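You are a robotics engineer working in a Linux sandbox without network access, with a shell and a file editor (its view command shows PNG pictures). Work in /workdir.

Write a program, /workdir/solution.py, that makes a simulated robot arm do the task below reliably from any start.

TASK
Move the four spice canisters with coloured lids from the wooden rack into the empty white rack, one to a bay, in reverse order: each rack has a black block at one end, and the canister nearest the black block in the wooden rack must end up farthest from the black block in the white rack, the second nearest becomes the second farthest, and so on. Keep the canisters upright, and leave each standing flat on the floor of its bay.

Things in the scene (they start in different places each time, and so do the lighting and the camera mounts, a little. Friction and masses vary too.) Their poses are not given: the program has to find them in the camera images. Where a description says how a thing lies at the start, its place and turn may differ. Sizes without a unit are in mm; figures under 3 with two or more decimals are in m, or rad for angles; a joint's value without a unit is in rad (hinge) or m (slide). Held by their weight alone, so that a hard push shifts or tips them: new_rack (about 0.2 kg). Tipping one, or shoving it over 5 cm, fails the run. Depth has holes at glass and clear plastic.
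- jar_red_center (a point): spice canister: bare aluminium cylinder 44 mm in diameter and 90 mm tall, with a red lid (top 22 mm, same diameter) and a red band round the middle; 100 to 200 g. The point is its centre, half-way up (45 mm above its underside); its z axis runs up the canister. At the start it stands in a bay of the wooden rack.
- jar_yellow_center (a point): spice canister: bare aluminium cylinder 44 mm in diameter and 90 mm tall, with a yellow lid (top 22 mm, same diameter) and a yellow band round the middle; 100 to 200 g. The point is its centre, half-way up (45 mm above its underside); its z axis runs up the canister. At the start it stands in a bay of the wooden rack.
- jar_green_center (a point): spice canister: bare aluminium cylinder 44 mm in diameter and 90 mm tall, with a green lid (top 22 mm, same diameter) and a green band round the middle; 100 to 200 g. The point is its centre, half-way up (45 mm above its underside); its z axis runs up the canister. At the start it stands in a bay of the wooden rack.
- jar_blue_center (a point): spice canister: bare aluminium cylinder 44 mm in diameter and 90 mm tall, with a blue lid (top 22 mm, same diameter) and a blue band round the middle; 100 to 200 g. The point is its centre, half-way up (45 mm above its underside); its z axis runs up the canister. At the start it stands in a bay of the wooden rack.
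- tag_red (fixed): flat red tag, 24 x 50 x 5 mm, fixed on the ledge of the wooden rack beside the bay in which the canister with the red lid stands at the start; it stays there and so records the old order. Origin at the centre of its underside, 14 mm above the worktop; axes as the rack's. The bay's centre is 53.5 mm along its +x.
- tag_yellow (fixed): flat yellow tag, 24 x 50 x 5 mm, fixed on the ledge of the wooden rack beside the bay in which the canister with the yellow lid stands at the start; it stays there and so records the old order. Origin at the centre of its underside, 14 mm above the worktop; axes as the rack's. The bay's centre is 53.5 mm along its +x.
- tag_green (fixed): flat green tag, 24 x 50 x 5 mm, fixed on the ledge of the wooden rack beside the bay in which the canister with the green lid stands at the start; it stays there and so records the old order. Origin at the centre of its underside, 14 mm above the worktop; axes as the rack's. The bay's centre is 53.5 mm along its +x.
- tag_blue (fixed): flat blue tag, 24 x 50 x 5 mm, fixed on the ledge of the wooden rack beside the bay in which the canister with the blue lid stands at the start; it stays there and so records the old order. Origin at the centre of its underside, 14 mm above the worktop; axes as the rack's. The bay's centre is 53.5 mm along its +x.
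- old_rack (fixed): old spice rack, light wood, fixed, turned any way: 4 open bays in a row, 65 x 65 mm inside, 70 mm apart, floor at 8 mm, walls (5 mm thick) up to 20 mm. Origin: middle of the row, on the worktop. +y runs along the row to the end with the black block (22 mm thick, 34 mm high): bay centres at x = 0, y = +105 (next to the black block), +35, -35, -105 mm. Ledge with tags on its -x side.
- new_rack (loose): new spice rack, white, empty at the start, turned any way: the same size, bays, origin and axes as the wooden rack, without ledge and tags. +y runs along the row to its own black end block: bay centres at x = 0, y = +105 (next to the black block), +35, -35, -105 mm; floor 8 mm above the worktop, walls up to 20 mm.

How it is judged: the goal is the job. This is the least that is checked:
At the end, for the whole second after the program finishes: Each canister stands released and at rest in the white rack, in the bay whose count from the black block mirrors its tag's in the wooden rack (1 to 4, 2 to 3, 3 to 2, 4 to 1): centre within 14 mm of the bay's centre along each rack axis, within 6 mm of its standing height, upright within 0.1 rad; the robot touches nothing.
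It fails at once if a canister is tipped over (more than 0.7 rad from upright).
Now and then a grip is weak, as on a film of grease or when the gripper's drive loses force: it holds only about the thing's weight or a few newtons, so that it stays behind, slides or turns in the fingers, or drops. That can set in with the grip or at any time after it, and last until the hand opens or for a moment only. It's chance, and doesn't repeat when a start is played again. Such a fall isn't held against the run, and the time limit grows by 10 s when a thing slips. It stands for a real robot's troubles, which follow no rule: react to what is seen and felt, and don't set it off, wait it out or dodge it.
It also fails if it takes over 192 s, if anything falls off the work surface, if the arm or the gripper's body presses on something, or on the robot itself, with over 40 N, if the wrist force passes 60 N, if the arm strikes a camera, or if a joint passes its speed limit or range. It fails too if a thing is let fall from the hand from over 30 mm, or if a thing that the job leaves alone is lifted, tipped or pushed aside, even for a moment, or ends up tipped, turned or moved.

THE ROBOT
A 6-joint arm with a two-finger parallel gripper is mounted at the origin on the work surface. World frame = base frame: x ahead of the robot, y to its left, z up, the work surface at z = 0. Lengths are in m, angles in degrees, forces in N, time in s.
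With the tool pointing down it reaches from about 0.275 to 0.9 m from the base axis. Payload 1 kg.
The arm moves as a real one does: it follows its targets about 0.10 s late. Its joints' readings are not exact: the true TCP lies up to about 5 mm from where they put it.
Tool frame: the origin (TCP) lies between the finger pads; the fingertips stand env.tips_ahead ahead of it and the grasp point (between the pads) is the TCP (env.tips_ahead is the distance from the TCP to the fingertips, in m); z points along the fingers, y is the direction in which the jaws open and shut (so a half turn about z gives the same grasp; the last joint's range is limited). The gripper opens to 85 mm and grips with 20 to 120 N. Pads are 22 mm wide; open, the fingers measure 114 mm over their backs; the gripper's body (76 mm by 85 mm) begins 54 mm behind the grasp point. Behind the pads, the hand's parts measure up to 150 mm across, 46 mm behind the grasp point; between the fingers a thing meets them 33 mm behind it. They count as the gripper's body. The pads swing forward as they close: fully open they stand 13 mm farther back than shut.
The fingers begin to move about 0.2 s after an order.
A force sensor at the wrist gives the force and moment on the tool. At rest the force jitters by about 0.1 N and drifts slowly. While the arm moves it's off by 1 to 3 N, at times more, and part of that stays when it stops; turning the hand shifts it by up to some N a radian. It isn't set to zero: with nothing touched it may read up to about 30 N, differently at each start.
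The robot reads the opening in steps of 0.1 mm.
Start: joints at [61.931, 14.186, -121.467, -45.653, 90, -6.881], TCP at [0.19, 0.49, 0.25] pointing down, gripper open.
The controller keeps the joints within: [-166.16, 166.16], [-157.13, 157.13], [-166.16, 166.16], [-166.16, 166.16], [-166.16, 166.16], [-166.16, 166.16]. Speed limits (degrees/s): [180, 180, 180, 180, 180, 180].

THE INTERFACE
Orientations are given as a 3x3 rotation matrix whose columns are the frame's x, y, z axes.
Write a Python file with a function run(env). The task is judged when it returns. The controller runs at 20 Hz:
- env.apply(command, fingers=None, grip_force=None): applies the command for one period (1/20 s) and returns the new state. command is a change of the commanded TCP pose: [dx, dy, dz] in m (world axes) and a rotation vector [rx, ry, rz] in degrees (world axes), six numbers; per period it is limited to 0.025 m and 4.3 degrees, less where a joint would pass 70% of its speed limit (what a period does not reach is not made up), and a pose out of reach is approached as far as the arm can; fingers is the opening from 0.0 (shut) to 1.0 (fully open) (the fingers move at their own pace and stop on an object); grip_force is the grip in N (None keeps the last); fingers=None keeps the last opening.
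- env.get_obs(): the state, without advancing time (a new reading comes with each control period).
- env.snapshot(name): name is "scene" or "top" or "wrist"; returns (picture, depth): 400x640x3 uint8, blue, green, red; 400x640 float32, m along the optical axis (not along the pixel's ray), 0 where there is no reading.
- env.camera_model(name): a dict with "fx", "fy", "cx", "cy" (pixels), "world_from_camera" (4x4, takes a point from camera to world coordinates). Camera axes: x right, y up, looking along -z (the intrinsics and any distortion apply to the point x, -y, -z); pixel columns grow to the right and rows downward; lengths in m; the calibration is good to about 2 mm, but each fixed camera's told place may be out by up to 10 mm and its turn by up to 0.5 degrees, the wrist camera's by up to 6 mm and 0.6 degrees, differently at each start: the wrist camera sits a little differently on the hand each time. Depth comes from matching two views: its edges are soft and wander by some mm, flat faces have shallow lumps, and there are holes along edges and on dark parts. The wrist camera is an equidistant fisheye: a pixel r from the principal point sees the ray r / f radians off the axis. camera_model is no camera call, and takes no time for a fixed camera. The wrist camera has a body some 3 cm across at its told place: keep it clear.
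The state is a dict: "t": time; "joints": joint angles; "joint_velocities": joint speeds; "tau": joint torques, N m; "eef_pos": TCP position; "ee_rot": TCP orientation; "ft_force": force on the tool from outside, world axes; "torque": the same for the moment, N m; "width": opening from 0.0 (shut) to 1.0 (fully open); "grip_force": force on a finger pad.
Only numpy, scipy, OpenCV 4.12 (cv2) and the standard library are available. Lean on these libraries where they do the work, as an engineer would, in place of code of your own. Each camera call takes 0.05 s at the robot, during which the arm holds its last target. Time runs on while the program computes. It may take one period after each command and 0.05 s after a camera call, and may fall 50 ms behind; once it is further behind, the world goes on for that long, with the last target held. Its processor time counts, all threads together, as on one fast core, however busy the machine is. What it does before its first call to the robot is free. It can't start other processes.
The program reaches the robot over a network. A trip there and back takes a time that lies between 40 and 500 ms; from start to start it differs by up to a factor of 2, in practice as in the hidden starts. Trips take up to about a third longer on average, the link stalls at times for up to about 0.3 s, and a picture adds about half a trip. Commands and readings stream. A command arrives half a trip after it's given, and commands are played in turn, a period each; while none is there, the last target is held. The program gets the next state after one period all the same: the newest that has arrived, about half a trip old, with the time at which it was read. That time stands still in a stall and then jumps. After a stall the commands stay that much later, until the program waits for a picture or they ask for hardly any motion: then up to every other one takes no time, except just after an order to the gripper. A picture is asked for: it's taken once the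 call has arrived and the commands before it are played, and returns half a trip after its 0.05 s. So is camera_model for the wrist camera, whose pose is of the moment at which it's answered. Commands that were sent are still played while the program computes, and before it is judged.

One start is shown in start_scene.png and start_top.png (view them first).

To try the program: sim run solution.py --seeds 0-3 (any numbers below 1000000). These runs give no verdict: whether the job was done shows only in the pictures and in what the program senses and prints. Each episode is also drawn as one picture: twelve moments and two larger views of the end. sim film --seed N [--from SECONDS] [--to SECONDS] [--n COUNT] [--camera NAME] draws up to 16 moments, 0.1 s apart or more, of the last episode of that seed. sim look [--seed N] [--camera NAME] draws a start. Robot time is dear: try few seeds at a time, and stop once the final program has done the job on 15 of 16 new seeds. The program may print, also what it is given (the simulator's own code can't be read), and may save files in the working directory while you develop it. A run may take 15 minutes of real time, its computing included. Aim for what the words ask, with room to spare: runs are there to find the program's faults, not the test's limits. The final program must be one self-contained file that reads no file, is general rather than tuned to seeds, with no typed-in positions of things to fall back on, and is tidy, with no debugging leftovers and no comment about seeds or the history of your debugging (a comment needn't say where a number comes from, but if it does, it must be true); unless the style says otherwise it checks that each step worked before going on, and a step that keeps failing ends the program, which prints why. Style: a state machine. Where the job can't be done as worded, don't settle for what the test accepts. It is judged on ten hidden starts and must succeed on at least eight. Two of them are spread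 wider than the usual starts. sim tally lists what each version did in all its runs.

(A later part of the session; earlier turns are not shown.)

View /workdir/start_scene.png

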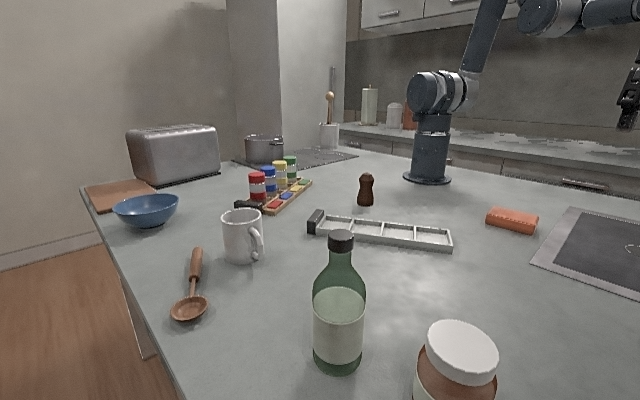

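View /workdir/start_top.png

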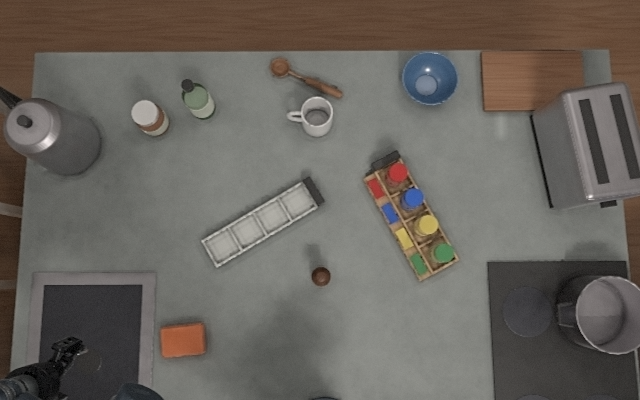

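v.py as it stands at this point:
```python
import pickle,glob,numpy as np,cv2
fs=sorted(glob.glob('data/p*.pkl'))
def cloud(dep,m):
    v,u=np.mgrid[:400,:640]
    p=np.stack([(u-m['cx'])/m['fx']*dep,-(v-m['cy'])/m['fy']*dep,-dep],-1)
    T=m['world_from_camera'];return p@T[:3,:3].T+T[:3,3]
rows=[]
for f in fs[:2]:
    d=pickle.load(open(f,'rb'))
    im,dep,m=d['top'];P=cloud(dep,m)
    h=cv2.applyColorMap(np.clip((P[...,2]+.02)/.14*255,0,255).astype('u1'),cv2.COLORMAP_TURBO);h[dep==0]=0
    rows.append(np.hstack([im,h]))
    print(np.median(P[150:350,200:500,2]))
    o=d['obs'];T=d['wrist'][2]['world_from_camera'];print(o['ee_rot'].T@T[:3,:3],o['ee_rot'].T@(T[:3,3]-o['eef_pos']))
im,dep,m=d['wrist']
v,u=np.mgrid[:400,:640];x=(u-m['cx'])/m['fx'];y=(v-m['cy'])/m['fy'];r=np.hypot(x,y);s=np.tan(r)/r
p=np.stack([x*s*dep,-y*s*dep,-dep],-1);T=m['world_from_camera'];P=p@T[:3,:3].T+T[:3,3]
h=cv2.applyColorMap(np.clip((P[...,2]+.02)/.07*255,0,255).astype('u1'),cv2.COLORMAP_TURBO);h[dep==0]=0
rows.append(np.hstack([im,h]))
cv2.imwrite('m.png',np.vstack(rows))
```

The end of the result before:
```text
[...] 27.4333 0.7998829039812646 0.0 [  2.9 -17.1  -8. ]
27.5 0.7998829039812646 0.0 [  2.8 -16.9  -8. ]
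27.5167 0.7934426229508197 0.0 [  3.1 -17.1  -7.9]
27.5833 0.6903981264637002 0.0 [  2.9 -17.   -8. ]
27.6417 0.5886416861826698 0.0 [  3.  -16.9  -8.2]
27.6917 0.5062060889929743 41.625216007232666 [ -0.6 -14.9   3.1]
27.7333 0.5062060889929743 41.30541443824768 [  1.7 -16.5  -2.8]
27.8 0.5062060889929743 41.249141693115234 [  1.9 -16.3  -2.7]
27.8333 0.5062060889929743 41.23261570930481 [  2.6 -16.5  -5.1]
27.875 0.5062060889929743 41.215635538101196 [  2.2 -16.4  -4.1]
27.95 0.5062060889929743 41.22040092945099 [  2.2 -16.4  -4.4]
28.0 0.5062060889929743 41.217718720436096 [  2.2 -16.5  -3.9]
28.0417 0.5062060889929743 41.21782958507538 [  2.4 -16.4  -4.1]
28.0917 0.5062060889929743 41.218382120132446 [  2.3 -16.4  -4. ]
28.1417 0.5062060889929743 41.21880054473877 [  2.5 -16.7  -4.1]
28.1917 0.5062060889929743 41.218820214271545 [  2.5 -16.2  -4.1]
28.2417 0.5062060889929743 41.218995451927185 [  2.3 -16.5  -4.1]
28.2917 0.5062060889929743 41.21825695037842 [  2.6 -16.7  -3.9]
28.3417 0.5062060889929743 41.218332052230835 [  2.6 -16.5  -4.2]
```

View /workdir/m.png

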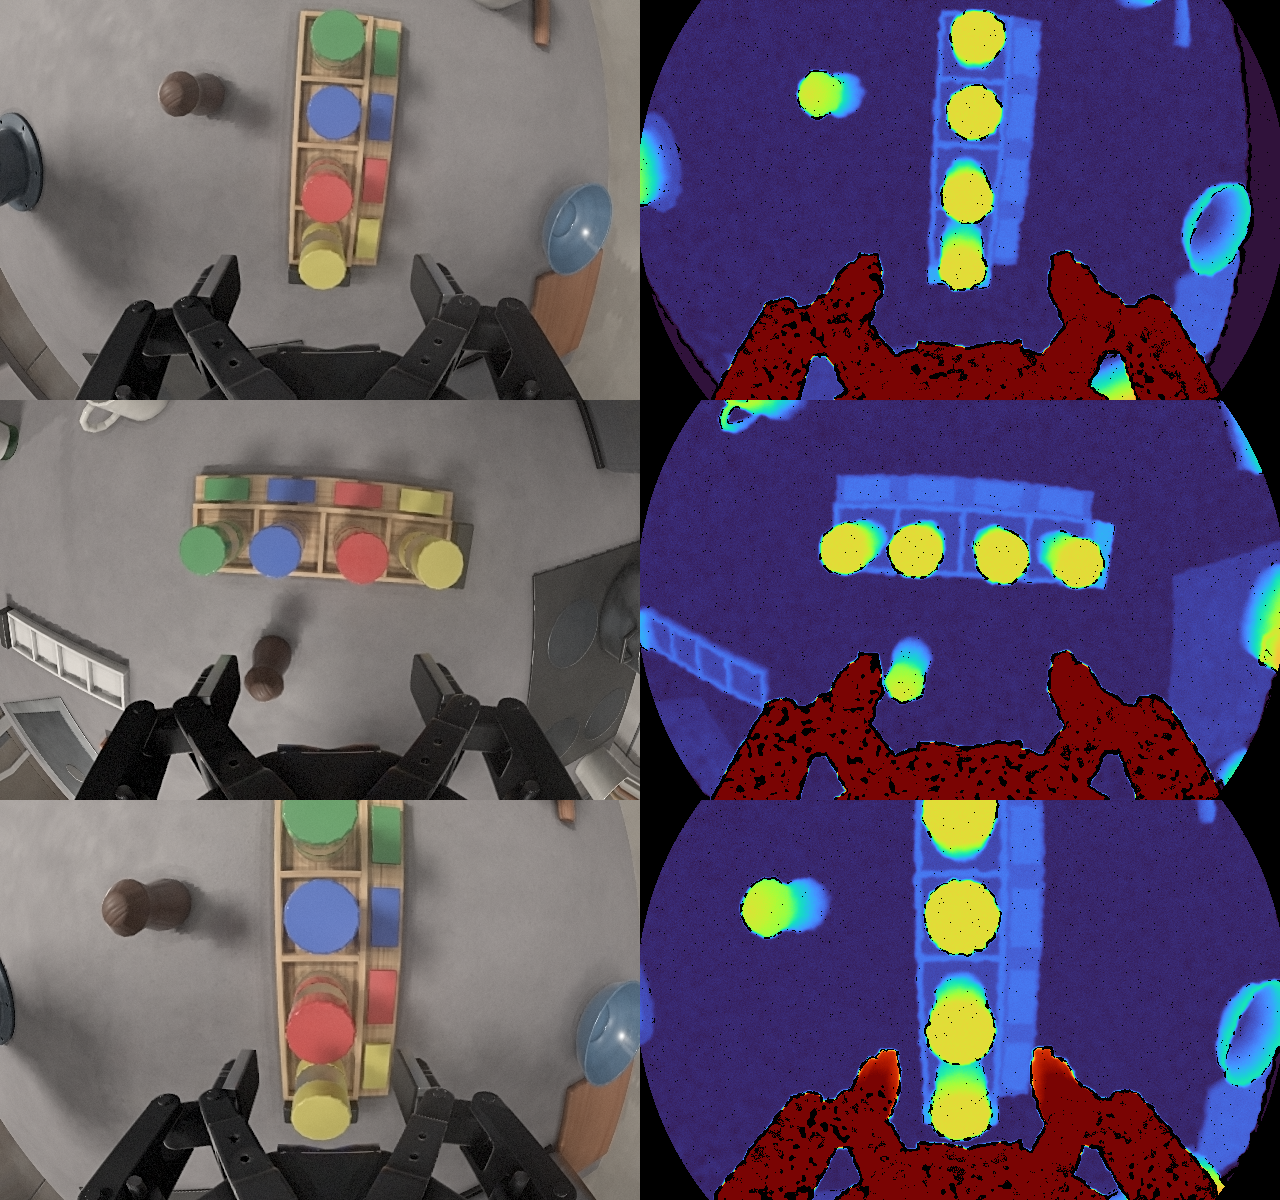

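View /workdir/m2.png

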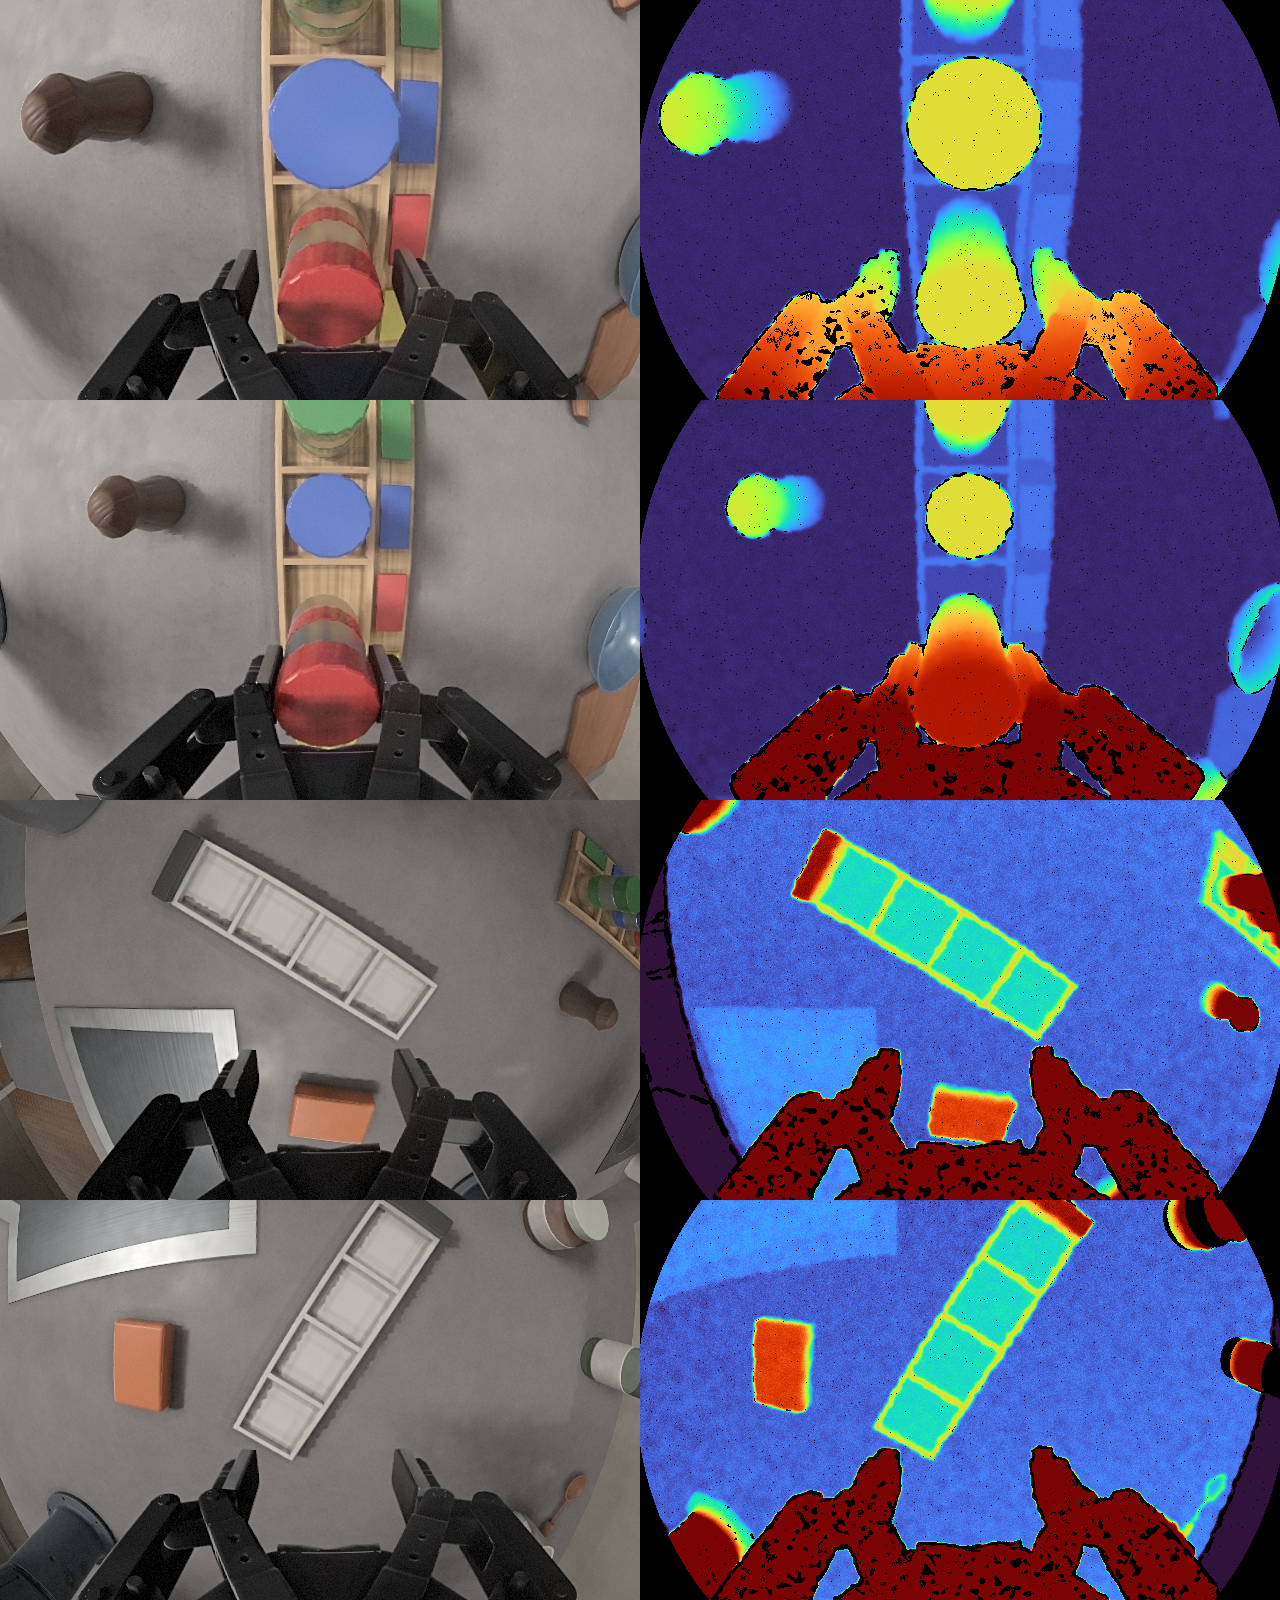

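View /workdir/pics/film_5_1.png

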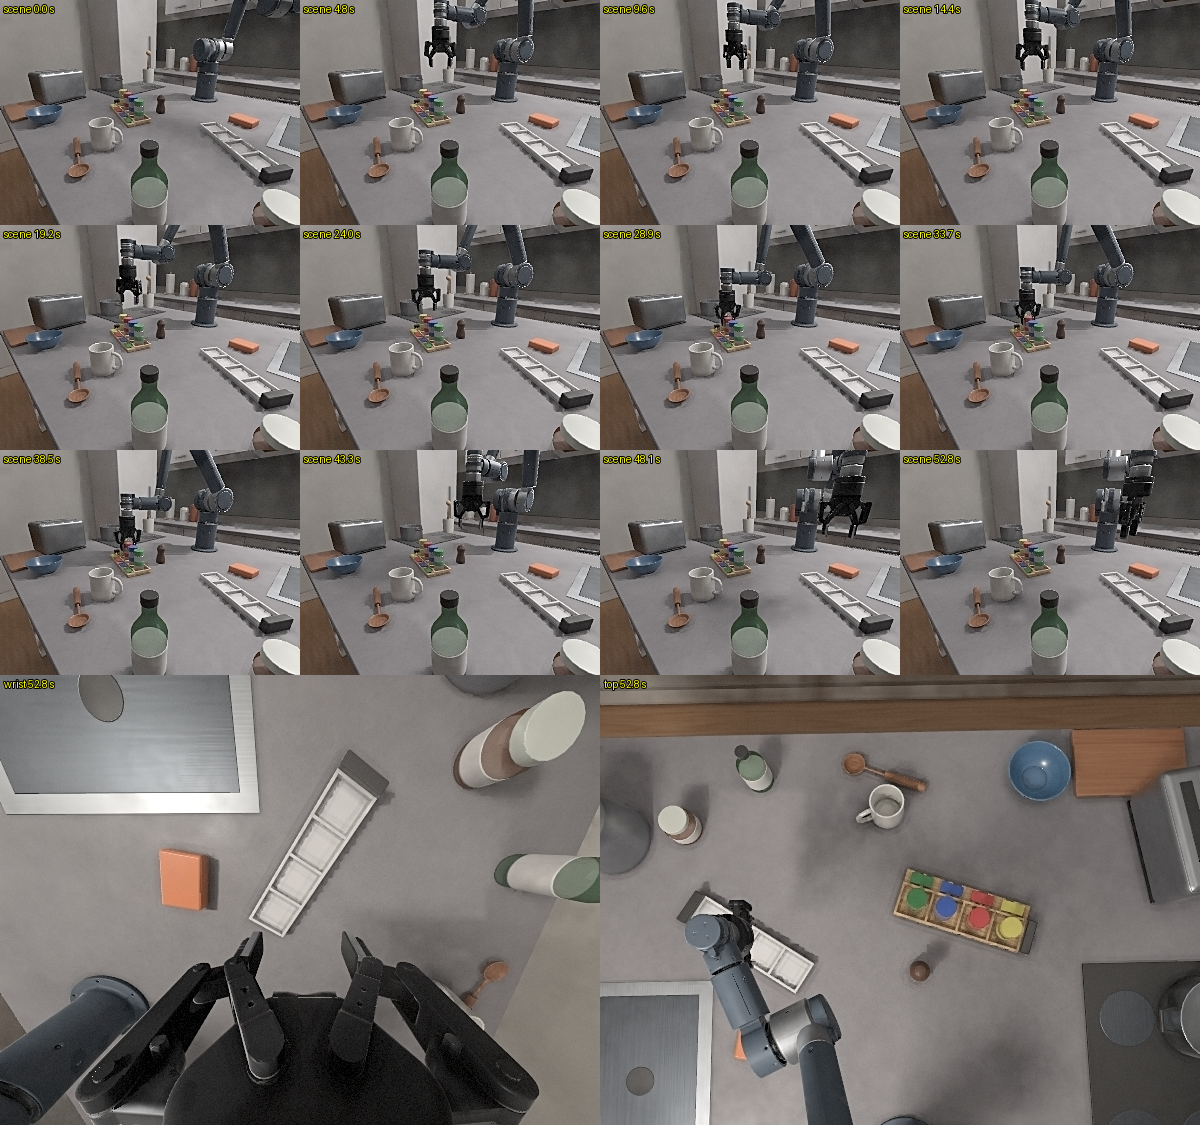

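```bash
cd /workdir; cat > solution.py <<'E'
"""Move four spice canisters from the wooden rack into the white rack, in reverse order.

The top camera finds both racks and the clutter. The wrist camera, calibrated by turning the
hand over the wooden rack, measures everything that has to be exact: each canister before it is
gripped, its pose in the fingers, and the bays. A canister that slips is found again and picked
up from wherever it came to rest. Lengths are in m and angles in rad.
"""
from collections import Counter
from dataclasses import dataclass

import cv2
import numpy as np
from scipy import ndimage, optimize, sparse
from scipy.sparse import csgraph
from scipy.spatial.transform import Rotation

# Canisters and racks
RADIUS, HEIGHT = 0.022, 0.090
FLOOR, WALL_TOP, BLOCK_TOP = 0.008, 0.020, 0.034
BAYS = (0.105, 0.035, -0.035, -0.105)       # along a rack's y, counted from its black block
RACK_HALF = np.array([0.0375, 0.1425])
BLOCK_THICKNESS = 0.022
TAG_TOP, TAG_OFFSET = 0.019, 0.0535
HUES = {"red": (0, 5), "yellow": (26, 7), "green": (63, 14), "blue": (114, 7)}  # centre, spread

# Hand and motion
PERIOD = 0.05
STROKE, OPENING = 0.085, 0.066
GRIP_FORCE = 25.0
GRIP_DEPTH = 0.022                          # of the TCP below the top of the lid
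LOOK_Z, HOVER_Z = 0.25, 0.16                # TCP heights
CARRY_Z = 0.066                             # of the canister's underside
TRAVEL_SPEED, CARRY_SPEED, APPROACH_SPEED = 0.30, 0.14, 0.07
TURN_SPEED = np.radians(68)
YAW_RANGE = np.radians(140)                 # either way from pointing away from the base
BUMP_FORCE, TOUCH_FORCE = 15.0, 3.5
MAX_FAULTS = 5                              # per state and canister

UP = np.array([0.0, 0.0, 1.0])


class Fault(Exception):
    """A step did not work."""


class Dropped(Fault):
    """The canister has left the fingers."""


# ---------------------------------------------------------------- geometry

def unit(v):
    return v / np.linalg.norm(v)


def heading(v):
    return np.arctan2(v[1], v[0])


def turn2(angle):
    c, s = np.cos(angle), np.sin(angle)
    return np.array([[c, -s], [s, c]])


def lean_of(axis):
    """Rotation vector that takes the vertical to an axis."""
    normal = np.cross(UP, axis)
    size = np.linalg.norm(normal)
    return normal / max(size, 1e-9) * np.arctan2(size, axis[2])


def box_distance(points, low, high):
    """Signed distance from points to an axis-aligned box."""
    d = np.maximum(np.subtract(low, points), np.subtract(points, high))
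    return np.linalg.norm(np.maximum(d, 0), axis=-1) + np.minimum(d.max(axis=-1), 0)


def thin(points, count):
    return points[::max(1, len(points) // count)]


@dataclass
class Pose:
    """The hand: pointing down with its x axis at `yaw` (not wrapped), then turned by `tilt`."""
    pos: np.ndarray
    yaw: float
    tilt: np.ndarray = (0.0, 0.0, 0.0)

    @property
    def rot(self):
        c, s = np.cos(self.yaw), np.sin(self.yaw)
        return Rotation.from_rotvec(self.tilt).as_matrix() @ [[c, s, 0], [s, -c, 0], [0, 0, -1]]

    def shifted(self, offset):
        return Pose(self.pos + offset, self.yaw, self.tilt)

    def at_height(self, z):
        return self.shifted(UP * (z - self.pos[2]))


@dataclass
class Canister:
    top: np.ndarray                         # centre of the lid's top face
    axis: np.ndarray                        # from the underside to the lid

    @property
    def base(self):
        return self.top - HEIGHT * self.axis

    @property
    def lean(self):
        return np.linalg.norm(lean_of(self.axis))

    def distance(self, points):
        """Signed distance from points to the surface."""
        d = points - self.top
        along = d @ self.axis
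        radial = np.linalg.norm(d - np.outer(along, self.axis), axis=1)
        return box_distance(np.c_[radial, along], (-RADIUS, -HEIGHT), (RADIUS, 0))

    def outline(self):
        """Points on the surface."""
        angle, drop = np.mgrid[0:2 * np.pi:24j, 0:HEIGHT:7j].reshape(2, -1)
        local = np.c_[RADIUS * np.cos(angle), RADIUS * np.sin(angle), -drop]
        return self.top + Rotation.from_rotvec(lean_of(self.axis)).apply(local)


@dataclass
class Rack:
    centre: np.ndarray
    angle: float                            # of its x axis

    def local(self, points):
        return (points[..., :2] - self.centre) @ turn2(self.angle)

    def bay(self, index):
        """Middle of a bay's floor."""
        return np.r_[self.centre + turn2(self.angle) @ (0, BAYS[index]), FLOOR]

    def shows_block(self, points, brightness):
        """Whether something dark and as high as the end block stands at the +y end."""
        inside = box_distance(self.local(points), (-0.03, RACK_HALF[1]),
                              (0.03, RACK_HALF[1] + BLOCK_THICKNESS)) < 0.003
        inside &= np.abs(points[:, 2] - BLOCK_TOP) < 0.006
        return inside.sum() > 30 and np.median(brightness[inside]) < 130


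# ---------------------------------------------------------------- perception

class View:
    """A picture as coloured world points, levelled so that the worktop lies at z = 0."""

    def __init__(self, picture, depth, model, camera, fisheye):
        row, col = np.indices(depth.shape, np.float32)
        x, y = (col - model["cx"]) / model["fx"], (row - model["cy"]) / model["fy"]
        self.valid = depth > 0
        if fisheye:
            r = np.maximum(np.hypot(x, y), 1e-6)
            self.valid &= r < 1.0
            x, y = x * np.tan(r) / r, y * np.tan(r) / r
        rays = np.stack([x * depth, -y * depth, -depth], -1)[self.valid] @ camera[:3, :3].T
        slope_x, slope_y, offset = self._worktop(rays[::17], camera[2, 3])
        level = Rotation.from_rotvec([-slope_y, slope_x, 0]).as_matrix()
        self.points = rays @ level.T + camera[:3, 3] - UP * offset
        self.hsv = cv2.cvtColor(picture, cv2.COLOR_BGR2HSV)[self.valid].astype(int)

    @staticmethod
    def _worktop(rays, camera_height):
        """The worktop's slopes and height as the uncorrected camera sees them."""
        z = rays[:, 2] + camera_height
        near = (np.abs(z) < 0.03) & (np.hypot(rays[:, 0], rays[:, 1]) < 0.5)
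        if near.sum() < 300:
            raise Fault("the worktop is not in view")
        z, terms = z[near], np.c_[rays[near, :2], np.ones(near.sum())]
        plane = np.array([0, 0, np.median(z)])
        for band in (0.008, 0.005, 0.003, 0.003):
            flat = np.abs(terms @ plane - z) < band
            plane = np.linalg.lstsq(terms[flat], z[flat], rcond=None)[0]
        return plane

    def painted(self, colour):
        centre, spread = HUES[colour]
        hue, saturation, value = self.hsv.T
        return (np.abs((hue - centre + 90) % 180 - 90) <= spread) & (saturation > 55) & (value > 40)

    def patches(self, mask, min_size):
        """The connected patches of a point mask as point arrays, the largest first."""
        image = np.zeros(self.valid.shape, np.uint8)
        image[self.valid] = mask
        image = cv2.morphologyEx(image, cv2.MORPH_CLOSE, np.ones((3, 3), np.uint8))
        labels = cv2.connectedComponents(image)[1][self.valid][mask]
        sizes, points = np.bincount(labels), self.points[mask]
        return [points[labels == i] for i in np.argsort(-sizes) if sizes[i] >= min_size]


def find_lids(view):
    """Centres (x, y) of the lids that are seen whole at the height of a canister in a rack."""
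    level = np.abs(view.points[:, 2] - FLOOR - HEIGHT) < 0.008
    lids = {}
    for colour in HUES:
        for patch in view.patches(level & view.painted(colour), 60):
            flat = patch[patch[:, 2] > np.median(patch[:, 2]) - 0.003, :2]
            centre, sides, _ = cv2.minAreaRect((flat * 1000).astype(np.float32))
            if 32 < min(sides) and max(sides) < 54:
                lids[colour] = np.array(centre) / 1000
                break
    return lids


def row_of(lids):
    """The rack in which four lids stand, facing either way."""
    centres = np.array(list(lids.values()))
    if len(centres) < len(BAYS):
        raise Fault(f"only these lids are seen: {sorted(lids)}")
    rack = Rack(centres.mean(0), heading(np.linalg.svd(centres - centres.mean(0))[2][0]) - np.pi / 2)
    across, along = rack.local(centres).T
    if np.abs(across).max() > 0.025 or np.abs(np.sort(along)[::-1] - BAYS).max() > 0.025:
        raise Fault("the lids do not stand in a row")
    return rack


def read_order(lids, views):
    """The wooden rack and its colours, counted from the black block."""
    rack = row_of(lids)
    points = np.vstack([view.points for view in views])
    tags = np.concatenate([np.any([view.painted(c) for c in HUES if c != "yellow"], axis=0) for view in views])
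    across, along = rack.local(points[tags & (np.abs(points[:, 2] - TAG_TOP) < 0.004)]).T
    beside = (np.abs(np.abs(across) - TAG_OFFSET) < 0.015) & (np.abs(along) < RACK_HALF[1])
    if beside.sum() < 100:
        raise Fault("the tags of the wooden rack are not seen")
    if np.median(across[beside]) > 0:
        rack.angle += np.pi
    if not rack.shows_block(points, np.concatenate([view.hsv[:, 2] for view in views])):
        raise Fault("the wooden rack's black block is not where its tags put it")
    return rack, sorted(lids, key=lambda colour: -rack.local(lids[colour])[1])


def fit_canister(points, guess):
    """Robust least-squares fit of the canister's surface to points."""
    sideways = np.linalg.svd(guess.axis[None])[2][1:]

    def canister(p):
        return Canister(guess.top + p[:3], unit(guess.axis + p[3:] @ sideways / 0.04))

    p = np.zeros(5)
    for scale in (0.004, 0.0008):
        p = optimize.least_squares(lambda q: canister(q).distance(points), p, loss="cauchy",
                                   f_scale=scale, x_scale=0.003, ftol=1e-3, max_nfev=15).x
    return canister(p)


def find_canister(view, colour, near, reach):
    """The canister of a colour within `reach` of a place, standing, leaning or lying; or None."""
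    usable = (view.points[:, 2] > WALL_TOP + 0.003) & (view.hsv[:, 2] > 50)
    usable &= np.linalg.norm(view.points[:, :2] - near[:2], axis=1) < reach
    paint = usable & view.painted(colour)
    for patch in view.patches(paint, 120)[:3]:
        crown = patch[patch[:, 2] > np.percentile(patch[:, 2], 60)]
        middle = np.r_[np.median(patch[:, :2], axis=0), np.median(crown[:, 2])]
        close = usable & (np.linalg.norm(view.points - middle, axis=1) < HEIGHT + RADIUS)
        around = thin(view.points[close], 4000)
        coloured = thin(view.points[close & paint], 500)
        if middle[2] > HEIGHT - 0.012:
            guesses = [Canister(middle, UP)]
        else:
            axes = [np.array([np.cos(a), np.sin(a), 0]) for a in np.arange(8) * np.pi / 4]
            guesses = [Canister(middle - UP * (RADIUS - 0.002) + axis * 0.02, axis) for axis in axes]
        fits = []
        for guess in guesses:
            fit = fit_canister(coloured, guess)
            if middle[2] <= HEIGHT - 0.012:
                fit = slide_to_ends(fit, around, coloured)
            fits.append(fit)
        fit = max(fits, key=lambda f: np.sum(np.abs(f.distance(around)) < 0.0015))
        body = around[np.abs(fit.distance(around)) < 0.003]
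        if len(body) < 60:
            continue
        fit = fit_canister(thin(body, 900), fit)
        if np.mean(np.abs(fit.distance(patch)) < 0.003) > 0.7:
            return fit
    return None


def slide_to_ends(fit, around, coloured):
    """Centre a lying canister on the barrel that is seen, with its lid at the coloured end."""
    d = around - fit.top
    along = d @ fit.axis
    barrel = along[np.abs(np.linalg.norm(d - np.outer(along, fit.axis), axis=1) - RADIUS) < 0.002]
    if len(barrel) < 30:
        return fit
    middle = fit.top + fit.axis * np.percentile(barrel, (3, 97)).mean()
    axis = fit.axis * np.copysign(1, (coloured.mean(0) - middle) @ fit.axis)
    return Canister(middle + axis * HEIGHT / 2, axis)


def rack_relief(blur):
    """The white rack's height as a function of points in its own frame, with blurred edges."""
    origin, cell = np.array([-0.08, -0.20]), 0.0005
    xy = np.stack(np.indices((320, 840)), -1) * cell + origin
    relief = np.where(np.all(np.abs(xy) <= RACK_HALF, axis=-1), WALL_TOP, 0)
    across, along = np.abs(xy[..., 0]), xy[..., 1]
    for y in BAYS:
        relief[(across < 0.0325) & (np.abs(along - y) < 0.0325)] = FLOOR
    relief[(across <= RACK_HALF[0]) & (along > RACK_HALF[1])
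           & (along <= RACK_HALF[1] + BLOCK_THICKNESS)] = BLOCK_TOP
    relief = cv2.GaussianBlur(relief, (0, 0), blur / cell)
    return lambda local: ndimage.map_coordinates(relief, ((local - origin) / cell).T, order=1)


COARSE_RELIEF, FINE_RELIEF = rack_relief(0.006), rack_relief(0.002)


def fit_rack(view, guess, canisters=()):
    """The white rack near a guess, and the median misfit of its height."""
    near = box_distance(guess.local(view.points), -RACK_HALF, RACK_HALF) < 0.04
    points = thin(view.points[near & (np.abs(view.points[:, 2]) < BLOCK_TOP + 0.006)], 5000)
    for canister in canisters:
        points = points[canister.distance(points) > 0.007]
    if len(points) < 500:
        raise Fault("the white rack is not in view")

    def rack(p):
        return Rack(guess.centre + p[:2], guess.angle + p[2] / 0.1)

    p = np.zeros(3)
    for relief in (COARSE_RELIEF, FINE_RELIEF):
        fit = optimize.least_squares(lambda q: relief(rack(q).local(points)) - points[:, 2], p,
                                     loss="cauchy", f_scale=0.004, x_scale=0.005, ftol=1e-4)
        p = fit.x
    on_rack = FINE_RELIEF(rack(p).local(points)) > FLOOR / 2
    return rack(p), np.median(np.abs(fit.fun[on_rack])) if on_rack.any() else np.inf


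class Grid:
    """A raster over the part of the worktop in front of the robot."""
    ORIGIN, SIZE = np.array([0.10, -0.75]), np.array([0.85, 1.50])

    def __init__(self, cell):
        self.cell = cell
        self.shape = tuple(np.round(self.SIZE / cell).astype(int))
        self.xy = np.stack(np.indices(self.shape), -1) * cell + self.ORIGIN

    def index(self, points):
        cells = np.round((points[..., :2] - self.ORIGIN) / self.cell).astype(int)
        return tuple(np.clip(cells, 0, np.subtract(self.shape, 1)).T)

    def heights(self, points):
        heights = np.zeros(self.shape, np.float32)
        np.maximum.at(heights, self.index(points), points[:, 2])
        return heights

    def distance_to(self, mask):
        return cv2.distanceTransform((~mask).astype(np.uint8), cv2.DIST_L2, 5) * self.cell


def find_white_rack(view, wooden):
    """The white rack in the top view: a low slab of its size with bare worktop round it."""
    grid = Grid(0.005)
    heights = grid.heights(view.points)
    slab = (heights > 0.006) & (heights < BLOCK_TOP + 0.01)
    slab &= box_distance(wooden.local(grid.xy), -RACK_HALF, RACK_HALF) > 0.01
    half = RACK_HALF + (0, BLOCK_THICKNESS / 2)
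    offsets = (np.stack(np.indices((75, 75)), -1) - 37) * grid.cell
    best = (-np.inf,)
    for angle in np.radians(np.arange(0, 180, 4)):
        edge = box_distance(offsets @ turn2(angle), -half, half)
        inside, rim = edge < 0, (edge > 0.005) & (edge < 0.022)
        score = cv2.filter2D(slab.astype(np.float32), -1, inside / inside.sum() - rim / rim.sum())
        cell = np.unravel_index(score.argmax(), grid.shape)
        if score[cell] > best[0]:
            best = (score[cell], grid.xy[cell], angle)
    score, middle, angle = best
    if score < 0.5:
        raise Fault("the white rack is not seen from above")
    return Rack(middle, angle)


def measure_white_rack(view, guess, canisters=()):
    """The white rack in a wrist view, facing whichever way its black block says."""
    fits = [fit_rack(view, Rack(guess.centre - turn2(a) @ (0, BLOCK_THICKNESS / 2), a), canisters)
            for a in (guess.angle, guess.angle + np.pi)]
    fits = [fit for fit in fits if fit[0].shows_block(view.points, view.hsv[:, 2])]
    rack, misfit = min(fits, key=lambda fit: fit[1], default=(None, np.inf))
    if misfit > 0.003:
        raise Fault("the white rack does not match what the wrist camera sees")
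    return rack


# ---------------------------------------------------------------- planning

def hand_clearance(pose, obstacles):
    """Least distance from the opened hand and its camera to the obstacles and the worktop."""
    points = obstacles[np.linalg.norm(obstacles[:, :2] - pose.pos[:2], axis=1) < 0.25]
    local = (points - pose.pos) @ pose.rot
    local[:, 1] = np.abs(local[:, 1])
    gap = OPENING / 2
    boxes = (((-0.012, RADIUS, -0.019), (0.012, gap + 0.015, 0.019)),     # pad
             ((-0.020, RADIUS, -0.035), (0.020, gap + 0.030, -0.019)),    # finger
             ((-0.020, -0.075, -0.100), (0.020, 0.075, -0.035)),          # linkage
             ((-0.040, -0.045, -0.300), (0.040, 0.045, -0.054)),          # body
             ((0.040, -0.025, -0.150), (0.097, 0.025, -0.104)))           # camera
    return min(box_distance(local, low, high).min(initial=0.1) for low, high in boxes)


def reachable_yaws(place, angles):
    """Every yaw within the wrist's range at a place that equals one of `angles` up to half turns."""
    yaws = np.add.outer(np.asarray(angles) % np.pi, np.arange(-2, 2) * np.pi).ravel()
    return yaws[np.abs(yaws - heading(place)) <= YAW_RANGE]


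def roomiest(poses, obstacles, yaw_now):
    """The pose with the most room round the hand; of those with plenty, the least turn away."""
    rooms = np.array([hand_clearance(pose, obstacles) for pose in poses])
    turns = np.abs([pose.yaw - yaw_now for pose in poses])
    best = np.argmax(np.minimum(rooms, 0.025) - 0.002 * turns)
    if rooms[best] < 0.001:
        raise Fault("there is no room for the hand")
    return poses[best]


def plan_route(start, goal, obstacles):
    """A route (x, y) for a canister carried low, over bare worktop wherever it can be, so that
    one that slips lands flat. None if there is no way between the things on the worktop."""
    grid = Grid(0.005)
    heights = grid.heights(obstacles)
    room = np.minimum(grid.distance_to(heights > CARRY_Z - 0.018) - RADIUS,
                      grid.distance_to(heights > 0.112) - 0.10)
    radius = np.linalg.norm(grid.xy, axis=-1)
    cost = 1 + 40 * np.exp(-np.maximum(room, -0.02) / 0.012) + 50 * ((radius < 0.31) | (radius > 0.82))
    for height, weight in ((0.007, 3), (WALL_TOP + 0.007, 6)):
        cost += weight * np.clip(2 - grid.distance_to(heights > height) / RADIUS, 0, 1)

    nodes = np.arange(cost.size).reshape(grid.shape)
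    inner = nodes[1:-1, 1:-1].ravel()
    steps = ((0, 1), (1, 0), (1, 1), (1, -1))
    tails = np.tile(inner, len(steps))
    heads = np.concatenate([inner + i * grid.shape[1] + j for i, j in steps])
    lengths = np.repeat(np.linalg.norm(steps, axis=1), len(inner))
    graph = sparse.csr_matrix((lengths * (cost.flat[tails] + cost.flat[heads]), (tails, heads)),
                              shape=(cost.size, cost.size))
    towards_goal = csgraph.dijkstra(graph, directed=False, indices=nodes[grid.index(goal)],
                                    return_predecessors=True)[1]
    cells = [nodes[grid.index(start)]]
    while towards_goal[cells[-1]] >= 0:
        cells.append(towards_goal[cells[-1]])
    route = np.vstack([start[:2], grid.xy.reshape(-1, 2)[cells[1:-1]], goal[:2]])
    padded = np.pad(route, ((12, 12), (0, 0)), mode="reflect", reflect_type="odd")
    route = ndimage.gaussian_filter1d(padded, 3, axis=0)[12:-12]
    return route if room[grid.index(route)].min() > 0.004 else None


def arc_between(start, goal):
    """A route (x, y) that swings round the robot's base."""
    radii = np.linspace(np.hypot(*start[:2]), np.hypot(*goal[:2]), 30)
    angles = np.linspace(heading(start), heading(goal), 30)
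    return np.c_[radii * np.cos(angles), radii * np.sin(angles)]


def tallest_near(route, obstacles):
    offsets = obstacles[obstacles[:, 2] > 0.05, None, :2] - route
    near = np.linalg.norm(offsets, axis=-1).min(axis=1) < 0.12
    return obstacles[obstacles[:, 2] > 0.05][near, 2].max(initial=0.05)


# ---------------------------------------------------------------- the robot

class Robot:
    """Arm, gripper and cameras. `pose` is the pose that was last commanded."""

    def __init__(self, env):
        self.env = env
        self.state = env.get_obs()
        self.pose = Pose(self.state["eef_pos"], heading(self.state["ee_rot"][:, 0]))
        self.camera_offset = np.zeros(3)    # of the wrist camera from its told place, tool axes
        self.holding = False
        self._adopt_reading()

    def _adopt_reading(self):
        tilt = self.state["ee_rot"] @ Pose(self.pose.pos, self.pose.yaw).rot.T
        self.pose = Pose(np.array(self.state["eef_pos"]), self.pose.yaw, Rotation.from_matrix(tilt).as_rotvec())

    @property
    def opening(self):
        return self.state["width"] * STROKE

    def step(self, pose=None, **gripper):
        pose = pose or self.pose
        turn = Rotation.from_matrix(pose.rot @ self.pose.rot.T).as_rotvec(degrees=True)
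        self.state = self.env.apply(np.r_[pose.pos - self.pose.pos, turn], **gripper)
        self.pose = pose
        if self.holding and self.opening < 2 * RADIUS - 0.005:
            self.holding = False
            raise Dropped("the canister slipped out of the fingers")

    def _at_rest(self):
        return np.abs(self.state["joint_velocities"]).max() < 1.0

    def _arrived(self):
        turn = Rotation.from_matrix(self.pose.rot @ self.state["ee_rot"].T).magnitude()
        return np.linalg.norm(self.state["eef_pos"] - self.pose.pos) < 0.001 and turn < 0.005

    def settle(self):
        """Wait for the arm to stop; say whether it stopped at the commanded pose."""
        for count in range(60):
            self.step()
            if self._at_rest() and (self._arrived() or count > 28):
                break
        return self._arrived()

    def _stream(self, goal, speed, route=None):
        start, force = self.pose, self.state["ft_force"]
        route = np.array([start.pos, goal.pos])[:, :2] if route is None else route
        path = np.c_[route, np.linspace(start.pos[2], goal.pos[2], len(route))]
        travelled = np.r_[0, np.cumsum(np.linalg.norm(np.diff(path, axis=0), axis=1) + 1e-9)]
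        tilt_change = np.subtract(goal.tilt, start.tilt)
        turn = abs(goal.yaw - start.yaw) + np.linalg.norm(tilt_change)
        periods = int(max(travelled[-1] / speed, turn / TURN_SPEED) / PERIOD) + 1
        progress = np.cumsum(np.convolve(np.ones(periods), np.hanning(10)[1:-1]))
        for s in progress / progress[-1]:
            pos = np.array([np.interp(s * travelled[-1], travelled, column) for column in path.T])
            self.step(Pose(pos, start.yaw + s * (goal.yaw - start.yaw), start.tilt + s * tilt_change))
            if np.linalg.norm(self.state["ft_force"] - force) > BUMP_FORCE + 4 * s * turn:
                self.back_off()
                raise Fault("the hand bumped into something")

    def move(self, goal, speed, route=None, settle=True):
        """Go to a pose, straight or along a route (x, y)."""
        self._stream(goal, speed, route)
        if settle and not self.settle():
            self._adopt_reading()
            self._stream(goal, APPROACH_SPEED)
            if not self.settle():
                raise Fault("the arm does not reach its target")

    def back_off(self):
        """Take back the motion that the arm has not yet made."""
        goal = self.state["eef_pos"] + UP * 0.002
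        for pos in np.linspace(self.pose.pos, goal, 2 + int(np.linalg.norm(goal - self.pose.pos) / 0.01))[1:]:
            self.step(Pose(pos, self.pose.yaw, self.pose.tilt))

    def touch_down(self, gap):
        """Go down until the load meets something, expected after `gap`. The command is kept only
        a little ahead of the arm, which bounds the force however late the readings come."""
        floor, idle = self.pose.pos[2] - gap, self.state["ft_force"][2]
        for _ in range(400):
            height = self.state["eef_pos"][2]
            if self.state["ft_force"][2] - idle > TOUCH_FORCE or height < floor - 0.004:
                break
            lead = np.interp(height - floor, (0.002, 0.010), (0.002, 0.0065))
            self.step(self.pose.shifted(-UP * np.clip(0.4 * (self.pose.pos[2] - height + lead), 0, 0.001)))
        self.step(self.pose.at_height(max(self.pose.pos[2], self.state["eef_pos"][2] - 0.0005)))

    def grip(self):
        self.step(fingers=0.0, grip_force=GRIP_FORCE)
        firm = 0
        for _ in range(36):
            self.step()
            firm = firm + 1 if self.state["grip_force"] > 0.6 * GRIP_FORCE else 0
            if firm == 4:
                break
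        if abs(self.opening - 2 * RADIUS) > 0.004:
            raise Fault(f"the fingers closed to {self.opening * 1000:.0f} mm")
        if firm < 4:
            raise Fault("the grip is weak")
        self.holding = True

    def open(self):
        self.holding = False
        self.step(fingers=OPENING / STROKE)
        for _ in range(50):
            if abs(self.opening - OPENING) < 0.002:
                return
            self.step()
        raise Fault("the fingers do not open")

    def look(self, name="wrist"):
        picture, depth = self.env.snapshot(name)
        model = self.env.camera_model(name)
        camera = np.array(model["world_from_camera"])
        if name == "wrist":
            camera[:3, 3] += self.pose.rot @ self.camera_offset
        return View(picture, depth, model, camera, fisheye=name == "wrist")


# ---------------------------------------------------------------- the job

class Job:
    """The state machine. Each state is a method that returns the next state, or None at the end."""

    def __init__(self, env):
        self.robot = Robot(env)
        self.clutter = np.empty((0, 3))     # points on everything but the canisters
        self.wooden = self.white = None
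        self.top_lids = {}
        self.canisters = {}                 # colour: where it was last seen
        self.bays = {}                      # colour: its bay in the white rack
        self.colour = None                  # of the canister being moved
        self.held = None                    # that canister in the tool frame
        self.spot = None                    # where its underside is to be set down
        self.rack_in_doubt = False

    def run(self):
        faults = Counter()
        state = self.survey
        while state:
            try:
                state = state()
            except Fault as fault:
                print(f"{self.robot.state['t']:.1f} s, {state.__name__}, {self.colour}: {fault}")
                faults[state.__name__, self.colour] += 1
                if faults[state.__name__, self.colour] >= MAX_FAULTS:
                    print(f"Giving up: {state.__name__} keeps failing.")
                    return
                if self.colour:
                    state = self.recover
        print(f"{self.robot.state['t']:.1f} s: all four canisters stand in their bays.")

    # ---- helpers

    def obstacles(self):
        others = [c.outline() for colour, c in self.canisters.items() if colour != self.colour]
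        return np.vstack([self.clutter, *others])

    def travel(self, goal):
        """Take the empty hand to a pose, over the top of everything on the way."""
        robot = self.robot
        route = arc_between(robot.pose.pos, goal.pos)
        safe = max(HOVER_Z, tallest_near(route, self.obstacles()) + 0.045)
        if robot.pose.pos[2] < safe - 0.002:
            robot.move(robot.pose.at_height(safe), CARRY_SPEED, settle=False)
        low = goal.pos[2] < safe
        robot.move(goal.at_height(safe) if low else goal, TRAVEL_SPEED, route, settle=not low)
        if low:
            robot.move(goal, CARRY_SPEED)

    def look_at(self, place, yaw, height=LOOK_Z):
        """A wrist view with a place in the middle of the part that the fingers leave free."""
        self.travel(Pose(np.r_[place[:2] - turn2(yaw) @ (0.035, 0), height], yaw))
        return self.robot.look()

    def nearest_yaw(self, place, angle):
        return min(reachable_yaws(place, [angle]), key=lambda yaw: abs(yaw - self.robot.pose.yaw))

    def look_at_white_rack(self):
        return self.look_at(self.white.centre, self.nearest_yaw(self.white.centre, self.white.angle), 0.22)

    def in_its_bay(self, colour):
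        canister = self.canisters[colour]
        offset = self.white.local(canister.base) - (0, BAYS[self.bays[colour]])
        return (np.abs(offset).max() < 0.012 and abs(canister.base[2] - FLOOR) < 0.004
                and canister.lean < 0.07)

    def see_held(self):
        """Measure the canister in the fingers."""
        pose = self.robot.pose
        canister = find_canister(self.robot.look(), self.colour, pose.pos, 0.08)
        self.robot.step()
        if canister is None:
            raise Fault("the canister is not seen in the fingers")
        self.remember_held(canister)
        return canister

    def remember_held(self, canister):
        pose = self.robot.pose
        self.canisters[self.colour] = canister
        self.held = Canister((canister.top - pose.pos) @ pose.rot, canister.axis @ pose.rot)

    def holding_upright(self, base, yaw):
        """The hand's pose that holds the canister upright with its underside at `base`."""
        pose = Pose(base, yaw, -lean_of(Pose(base, yaw).rot @ self.held.axis))
        return pose.shifted(-pose.rot @ self.held.base)

    def grasp_pose(self, canister):
        """Along the axis, by the lid; a lying canister is taken halfway between that and from above."""
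        lean = lean_of(canister.axis)
        point = canister.top - canister.axis * GRIP_DEPTH
        if canister.lean < 0.07:
            angles, tilts = np.radians(np.arange(0, 180, 7.5)), [np.zeros(3)]
        elif canister.lean < 0.6:
            angles, tilts = np.radians(np.arange(0, 180, 15)), [lean]
        else:
            angles, tilts = [heading(canister.axis)], [lean * 0.5, lean * 0.35]
            point = point + canister.axis * 0.003 + UP * 0.007
        poses = [Pose(point, yaw, tilt) for tilt in tilts for yaw in reachable_yaws(point, angles)]
        return roomiest(poses, self.obstacles(), self.robot.pose.yaw)

    def free_spot(self):
        """The nearest patch of bare worktop with room round it."""
        grid = Grid(0.01)
        room = grid.distance_to(grid.heights(self.obstacles()) > 0.009)
        radius = np.linalg.norm(grid.xy, axis=-1)
        cost = np.linalg.norm(grid.xy - self.robot.pose.pos[:2], axis=-1) - 5 * np.minimum(room, 0.08)
        cost[(radius < 0.38) | (radius > 0.68)] = np.inf
        return np.r_[grid.xy[np.unravel_index(cost.argmin(), grid.shape)], 0]

    # ---- states

    def survey(self):
        """Find the racks and the clutter with the top camera."""
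        view = self.robot.look("top")
        self.top_lids = find_lids(view)
        self.wooden = row_of(self.top_lids)
        self.white = find_white_rack(view, self.wooden)
        points = view.points[(view.points[:, 2] > 0.007) & (view.points[:, 2] < 0.21)]
        for lid in self.top_lids.values():
            points = points[np.linalg.norm(points[:, :2] - lid, axis=1) > RADIUS + 0.018]
        self.clutter = points[np.unique(np.round(points / 0.006), axis=0, return_index=True)[1]]
        return self.read_wooden_rack

    def read_wooden_rack(self):
        """See the lids from two opposite sides: half of their apparent shift is the error of the
        wrist camera's place. Then read the order."""
        centre = self.wooden.centre
        yaws = heading(centre) + np.array([np.pi / 2, -np.pi / 2])
        views = [self.look_at(centre, yaw) for yaw in yaws]
        first, second = map(find_lids, views)
        shifts = np.array([second[c] - first[c] for c in first if c in second])
        if len(shifts) < 2 or np.linalg.norm(shifts, axis=1).max() > 0.03:
            raise Fault("the two views of the lids do not agree")
        shift = np.median(shifts, axis=0) / 2
        lids = {c: p + shift for c, p in first.items()} | {c: p - shift for c, p in second.items()}
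        views[0].points[:, :2] += shift
        views[1].points[:, :2] -= shift
        self.wooden, order = read_order(lids, views)
        self.robot.camera_offset += np.r_[-shift, 0] @ self.robot.pose.rot

        top_error = np.median([lids[c] - self.top_lids[c] for c in lids], axis=0)
        self.clutter[:, :2] += top_error
        self.white.centre = self.white.centre + top_error
        self.canisters = {c: Canister(np.r_[lids[c], FLOOR + HEIGHT], UP) for c in order}
        self.bays = {c: len(BAYS) - 1 - i for i, c in enumerate(order)}
        print("Order from the black block of the wooden rack:", ", ".join(order))
        return self.read_white_rack

    def read_white_rack(self):
        self.white = measure_white_rack(self.look_at_white_rack(), self.white)
        return self.choose

    def choose(self):
        waiting = [colour for colour in self.bays if not self.in_its_bay(colour)]
        if not waiting:
            return self.inspect
        self.colour = self.colour if self.colour in waiting else waiting[0]
        return self.grasp

    def grasp(self):
        """Look at the canister from close by, then close the fingers on it."""
        robot, canister = self.robot, self.canisters[self.colour]
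        hover = Pose(canister.top, self.grasp_pose(canister).yaw).at_height(HOVER_Z)
        robot.open()
        self.travel(hover)
        canister = find_canister(robot.look(), self.colour, canister.top, 0.11)
        if canister is None:
            raise Fault("the canister is not where it was")
        self.canisters[self.colour] = canister
        pose = self.grasp_pose(canister)
        robot.move(pose.shifted(-pose.rot[:, 2] * 0.07), CARRY_SPEED, settle=False)
        robot.move(pose, APPROACH_SPEED)
        robot.grip()
        self.remember_held(canister)
        return self.lift

    def lift(self):
        """Raise the canister; if it slid or turned on the way, set it down for a new grip."""
        robot, origin, expected = self.robot, self.canisters[self.colour], self.held
        if origin.lean > 0.6:
            return self.stand_up
        robot.move(robot.pose.shifted(UP * max(CARRY_Z - origin.base[2], 0.03)), APPROACH_SPEED)
        self.see_held()
        slid = abs(self.held.top[2] - expected.top[2]) > 0.005 or self.held.axis @ expected.axis < np.cos(0.1)
        if slid and origin.lean < 0.07:
            self.spot = origin.base
            raise Fault("the canister slid in the fingers")
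        self.spot = self.white.bay(self.bays[self.colour])
        return self.carry

    def stand_up(self):
        """Turn a lying canister upright and bring it over bare worktop."""
        robot = self.robot
        self.spot = self.free_spot()
        robot.move(robot.pose.at_height(0.19), APPROACH_SPEED)
        robot.move(self.holding_upright(np.r_[robot.pose.pos[:2], 0.12], robot.pose.yaw), CARRY_SPEED)
        return self.carry

    def carry(self):
        robot, obstacles = self.robot, self.obstacles()
        yaws = reachable_yaws(self.spot, np.radians(np.arange(0, 180, 7.5)))
        yaw = roomiest([self.holding_upright(self.spot, yaw) for yaw in yaws], obstacles, robot.pose.yaw).yaw
        goal = self.holding_upright(np.r_[self.spot[:2], CARRY_Z], yaw)
        route = plan_route(robot.pose.pos, goal.pos, obstacles) if np.linalg.norm(goal.tilt) < 0.2 else None
        if route is None:
            route = arc_between(robot.pose.pos, goal.pos)
            high = goal.shifted(UP * (tallest_near(route, obstacles) + 0.025 - CARRY_Z))
            robot.move(robot.pose.at_height(high.pos[2]), APPROACH_SPEED)
            robot.move(high, CARRY_SPEED, route)
            robot.move(goal.shifted(UP * 0.02), APPROACH_SPEED)
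        else:
            robot.move(goal, CARRY_SPEED, route)
        return self.align

    def align(self):
        """Bring the canister's underside over its spot, upright, however it now sits in the fingers."""
        for _ in range(4):
            canister = self.see_held()
            if np.linalg.norm(canister.base[:2] - self.spot[:2]) < 0.003 and canister.lean < 0.035:
                return self.lower
            base = np.r_[self.spot[:2], max(canister.base[2], WALL_TOP + 0.015)]
            self.robot.move(self.holding_upright(base, self.robot.pose.yaw), APPROACH_SPEED)
        raise Fault("the canister keeps moving in the fingers")

    def lower(self):
        self.robot.touch_down(self.canisters[self.colour].base[2] - self.spot[2])
        canister = self.see_held()
        if abs(canister.base[2] - self.spot[2]) > 0.004 or canister.lean > 0.15:
            self.robot.move(self.robot.pose.shifted(UP * 0.03), APPROACH_SPEED)
            raise Fault("the canister did not come down flat on its spot")
        return self.release

    def release(self):
        """Let go, draw back and see where the canister stands."""
        robot = self.robot
        robot.open()
        robot.move(robot.pose.shifted(-robot.pose.rot[:, 2] * 0.05), APPROACH_SPEED, settle=False)
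        self.travel(Pose(self.spot, robot.pose.yaw).at_height(HOVER_Z))
        canister = find_canister(robot.look(), self.colour, self.spot, 0.11)
        if canister is None:
            raise Fault("the canister is not where it was set down")
        self.canisters[self.colour] = canister
        if self.spot[2] == FLOOR and not self.in_its_bay(self.colour):
            raise Fault("the canister does not stand in its bay")
        return self.inspect if self.rack_in_doubt else self.choose

    def recover(self):
        """After a fault: set down what is still held, or else go and look for the canister."""
        robot = self.robot
        self.rack_in_doubt = True
        if robot.holding:
            robot.settle()
            if np.linalg.norm(robot.pose.pos[:2] - self.spot[:2]) < 0.06:
                return self.align
            return self.carry
        robot.back_off()
        if robot.opening > RADIUS:
            robot.open()
        robot.move(robot.pose.shifted(UP * 0.03), APPROACH_SPEED, settle=False)
        robot.open()
        return self.search

    def search(self):
        robot = self.robot
        place = robot.pose.pos
        for angle in (robot.pose.yaw, robot.pose.yaw + np.pi / 2):
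            view = self.look_at(place, self.nearest_yaw(place, angle))
            canister = find_canister(view, self.colour, place, 0.45)
            if canister:
                self.canisters[self.colour] = canister
                return self.inspect
        raise Fault("the canister is not found")

    def inspect(self):
        """Measure the white rack and everything in it afresh."""
        view = self.look_at_white_rack()
        for colour, canister in self.canisters.items():
            if box_distance(self.white.local(canister.top), -RACK_HALF, RACK_HALF) < 0.02:
                seen = find_canister(view, colour, canister.top, 0.11)
                if seen is None:
                    self.colour = colour
                    raise Fault("the canister is not seen in the white rack")
                self.canisters[colour] = seen
        rack, misfit = fit_rack(view, self.white, self.canisters.values())
        if misfit > 0.003:
            raise Fault("the white rack does not match what the wrist camera sees")
        self.white, self.rack_in_doubt = rack, False
        return None if all(map(self.in_its_bay, self.bays)) else self.choose


def run(env):
    cv2.setNumThreads(1)
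    Job(env).run()
E
cat > t1.py <<'E'
import pickle,glob,numpy as np,cv2,time
from solution import *
np.set_printoptions(precision=4,suppress=True)
for f in sorted(glob.glob('data/p*.pkl')):
    d=pickle.load(open(f,'rb'));im,dep,m=d['top']
    t=time.process_time();v=View(im,dep,m,m['world_from_camera'],False);L=find_lids(v);w=row_of(L);r=find_white_rack(v,w)
    print(L,w,r,time.process_time()-t)
log,snaps=pickle.load(open(sorted(glob.glob('data/q*'))[-1],'rb'))
V=[View(im,d,m,m['world_from_camera'],n=='wrist') for tag,n,im,d,m,o in snaps]
L=find_lids(V[0]);r=find_white_rack(V[0],row_of(L));print(r)
for s,v in zip(snaps[1:],V[1:]):
    print(s[0],s[5]['eef_pos'],find_lids(v))
    if s[0]=='new':
        t=time.process_time();k=measure_white_rack(v,r);print(k,fit_rack(v,k),time.process_time()-t)
    else:
        for c in HUES:
            t=time.process_time();k=find_canister(v,c,L[c],.11);print('   ',c,k,round(time.process_time()-t,3))
print(read_order(find_lids(V[2]),[V[1],V[3]]))
E
OMP_NUM_THREADS=1 python3 t1.py
```

```text
Traceback (most recent call last):
  File "/workdir/t1.py", line 6, in <module>
    t=time.process_time();v=View(im,dep,m,m['world_from_camera'],False);L=find_lids(v);w=row_of(L);r=find_white_rack(v,w)
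                                                                                         ~~~~~~^^^
  File "/workdir/solution.py", line 214, in row_of
    raise Fault(f"only these lids are seen: {sorted(lids)}")
solution.Fault: only these lids are seen: []
```

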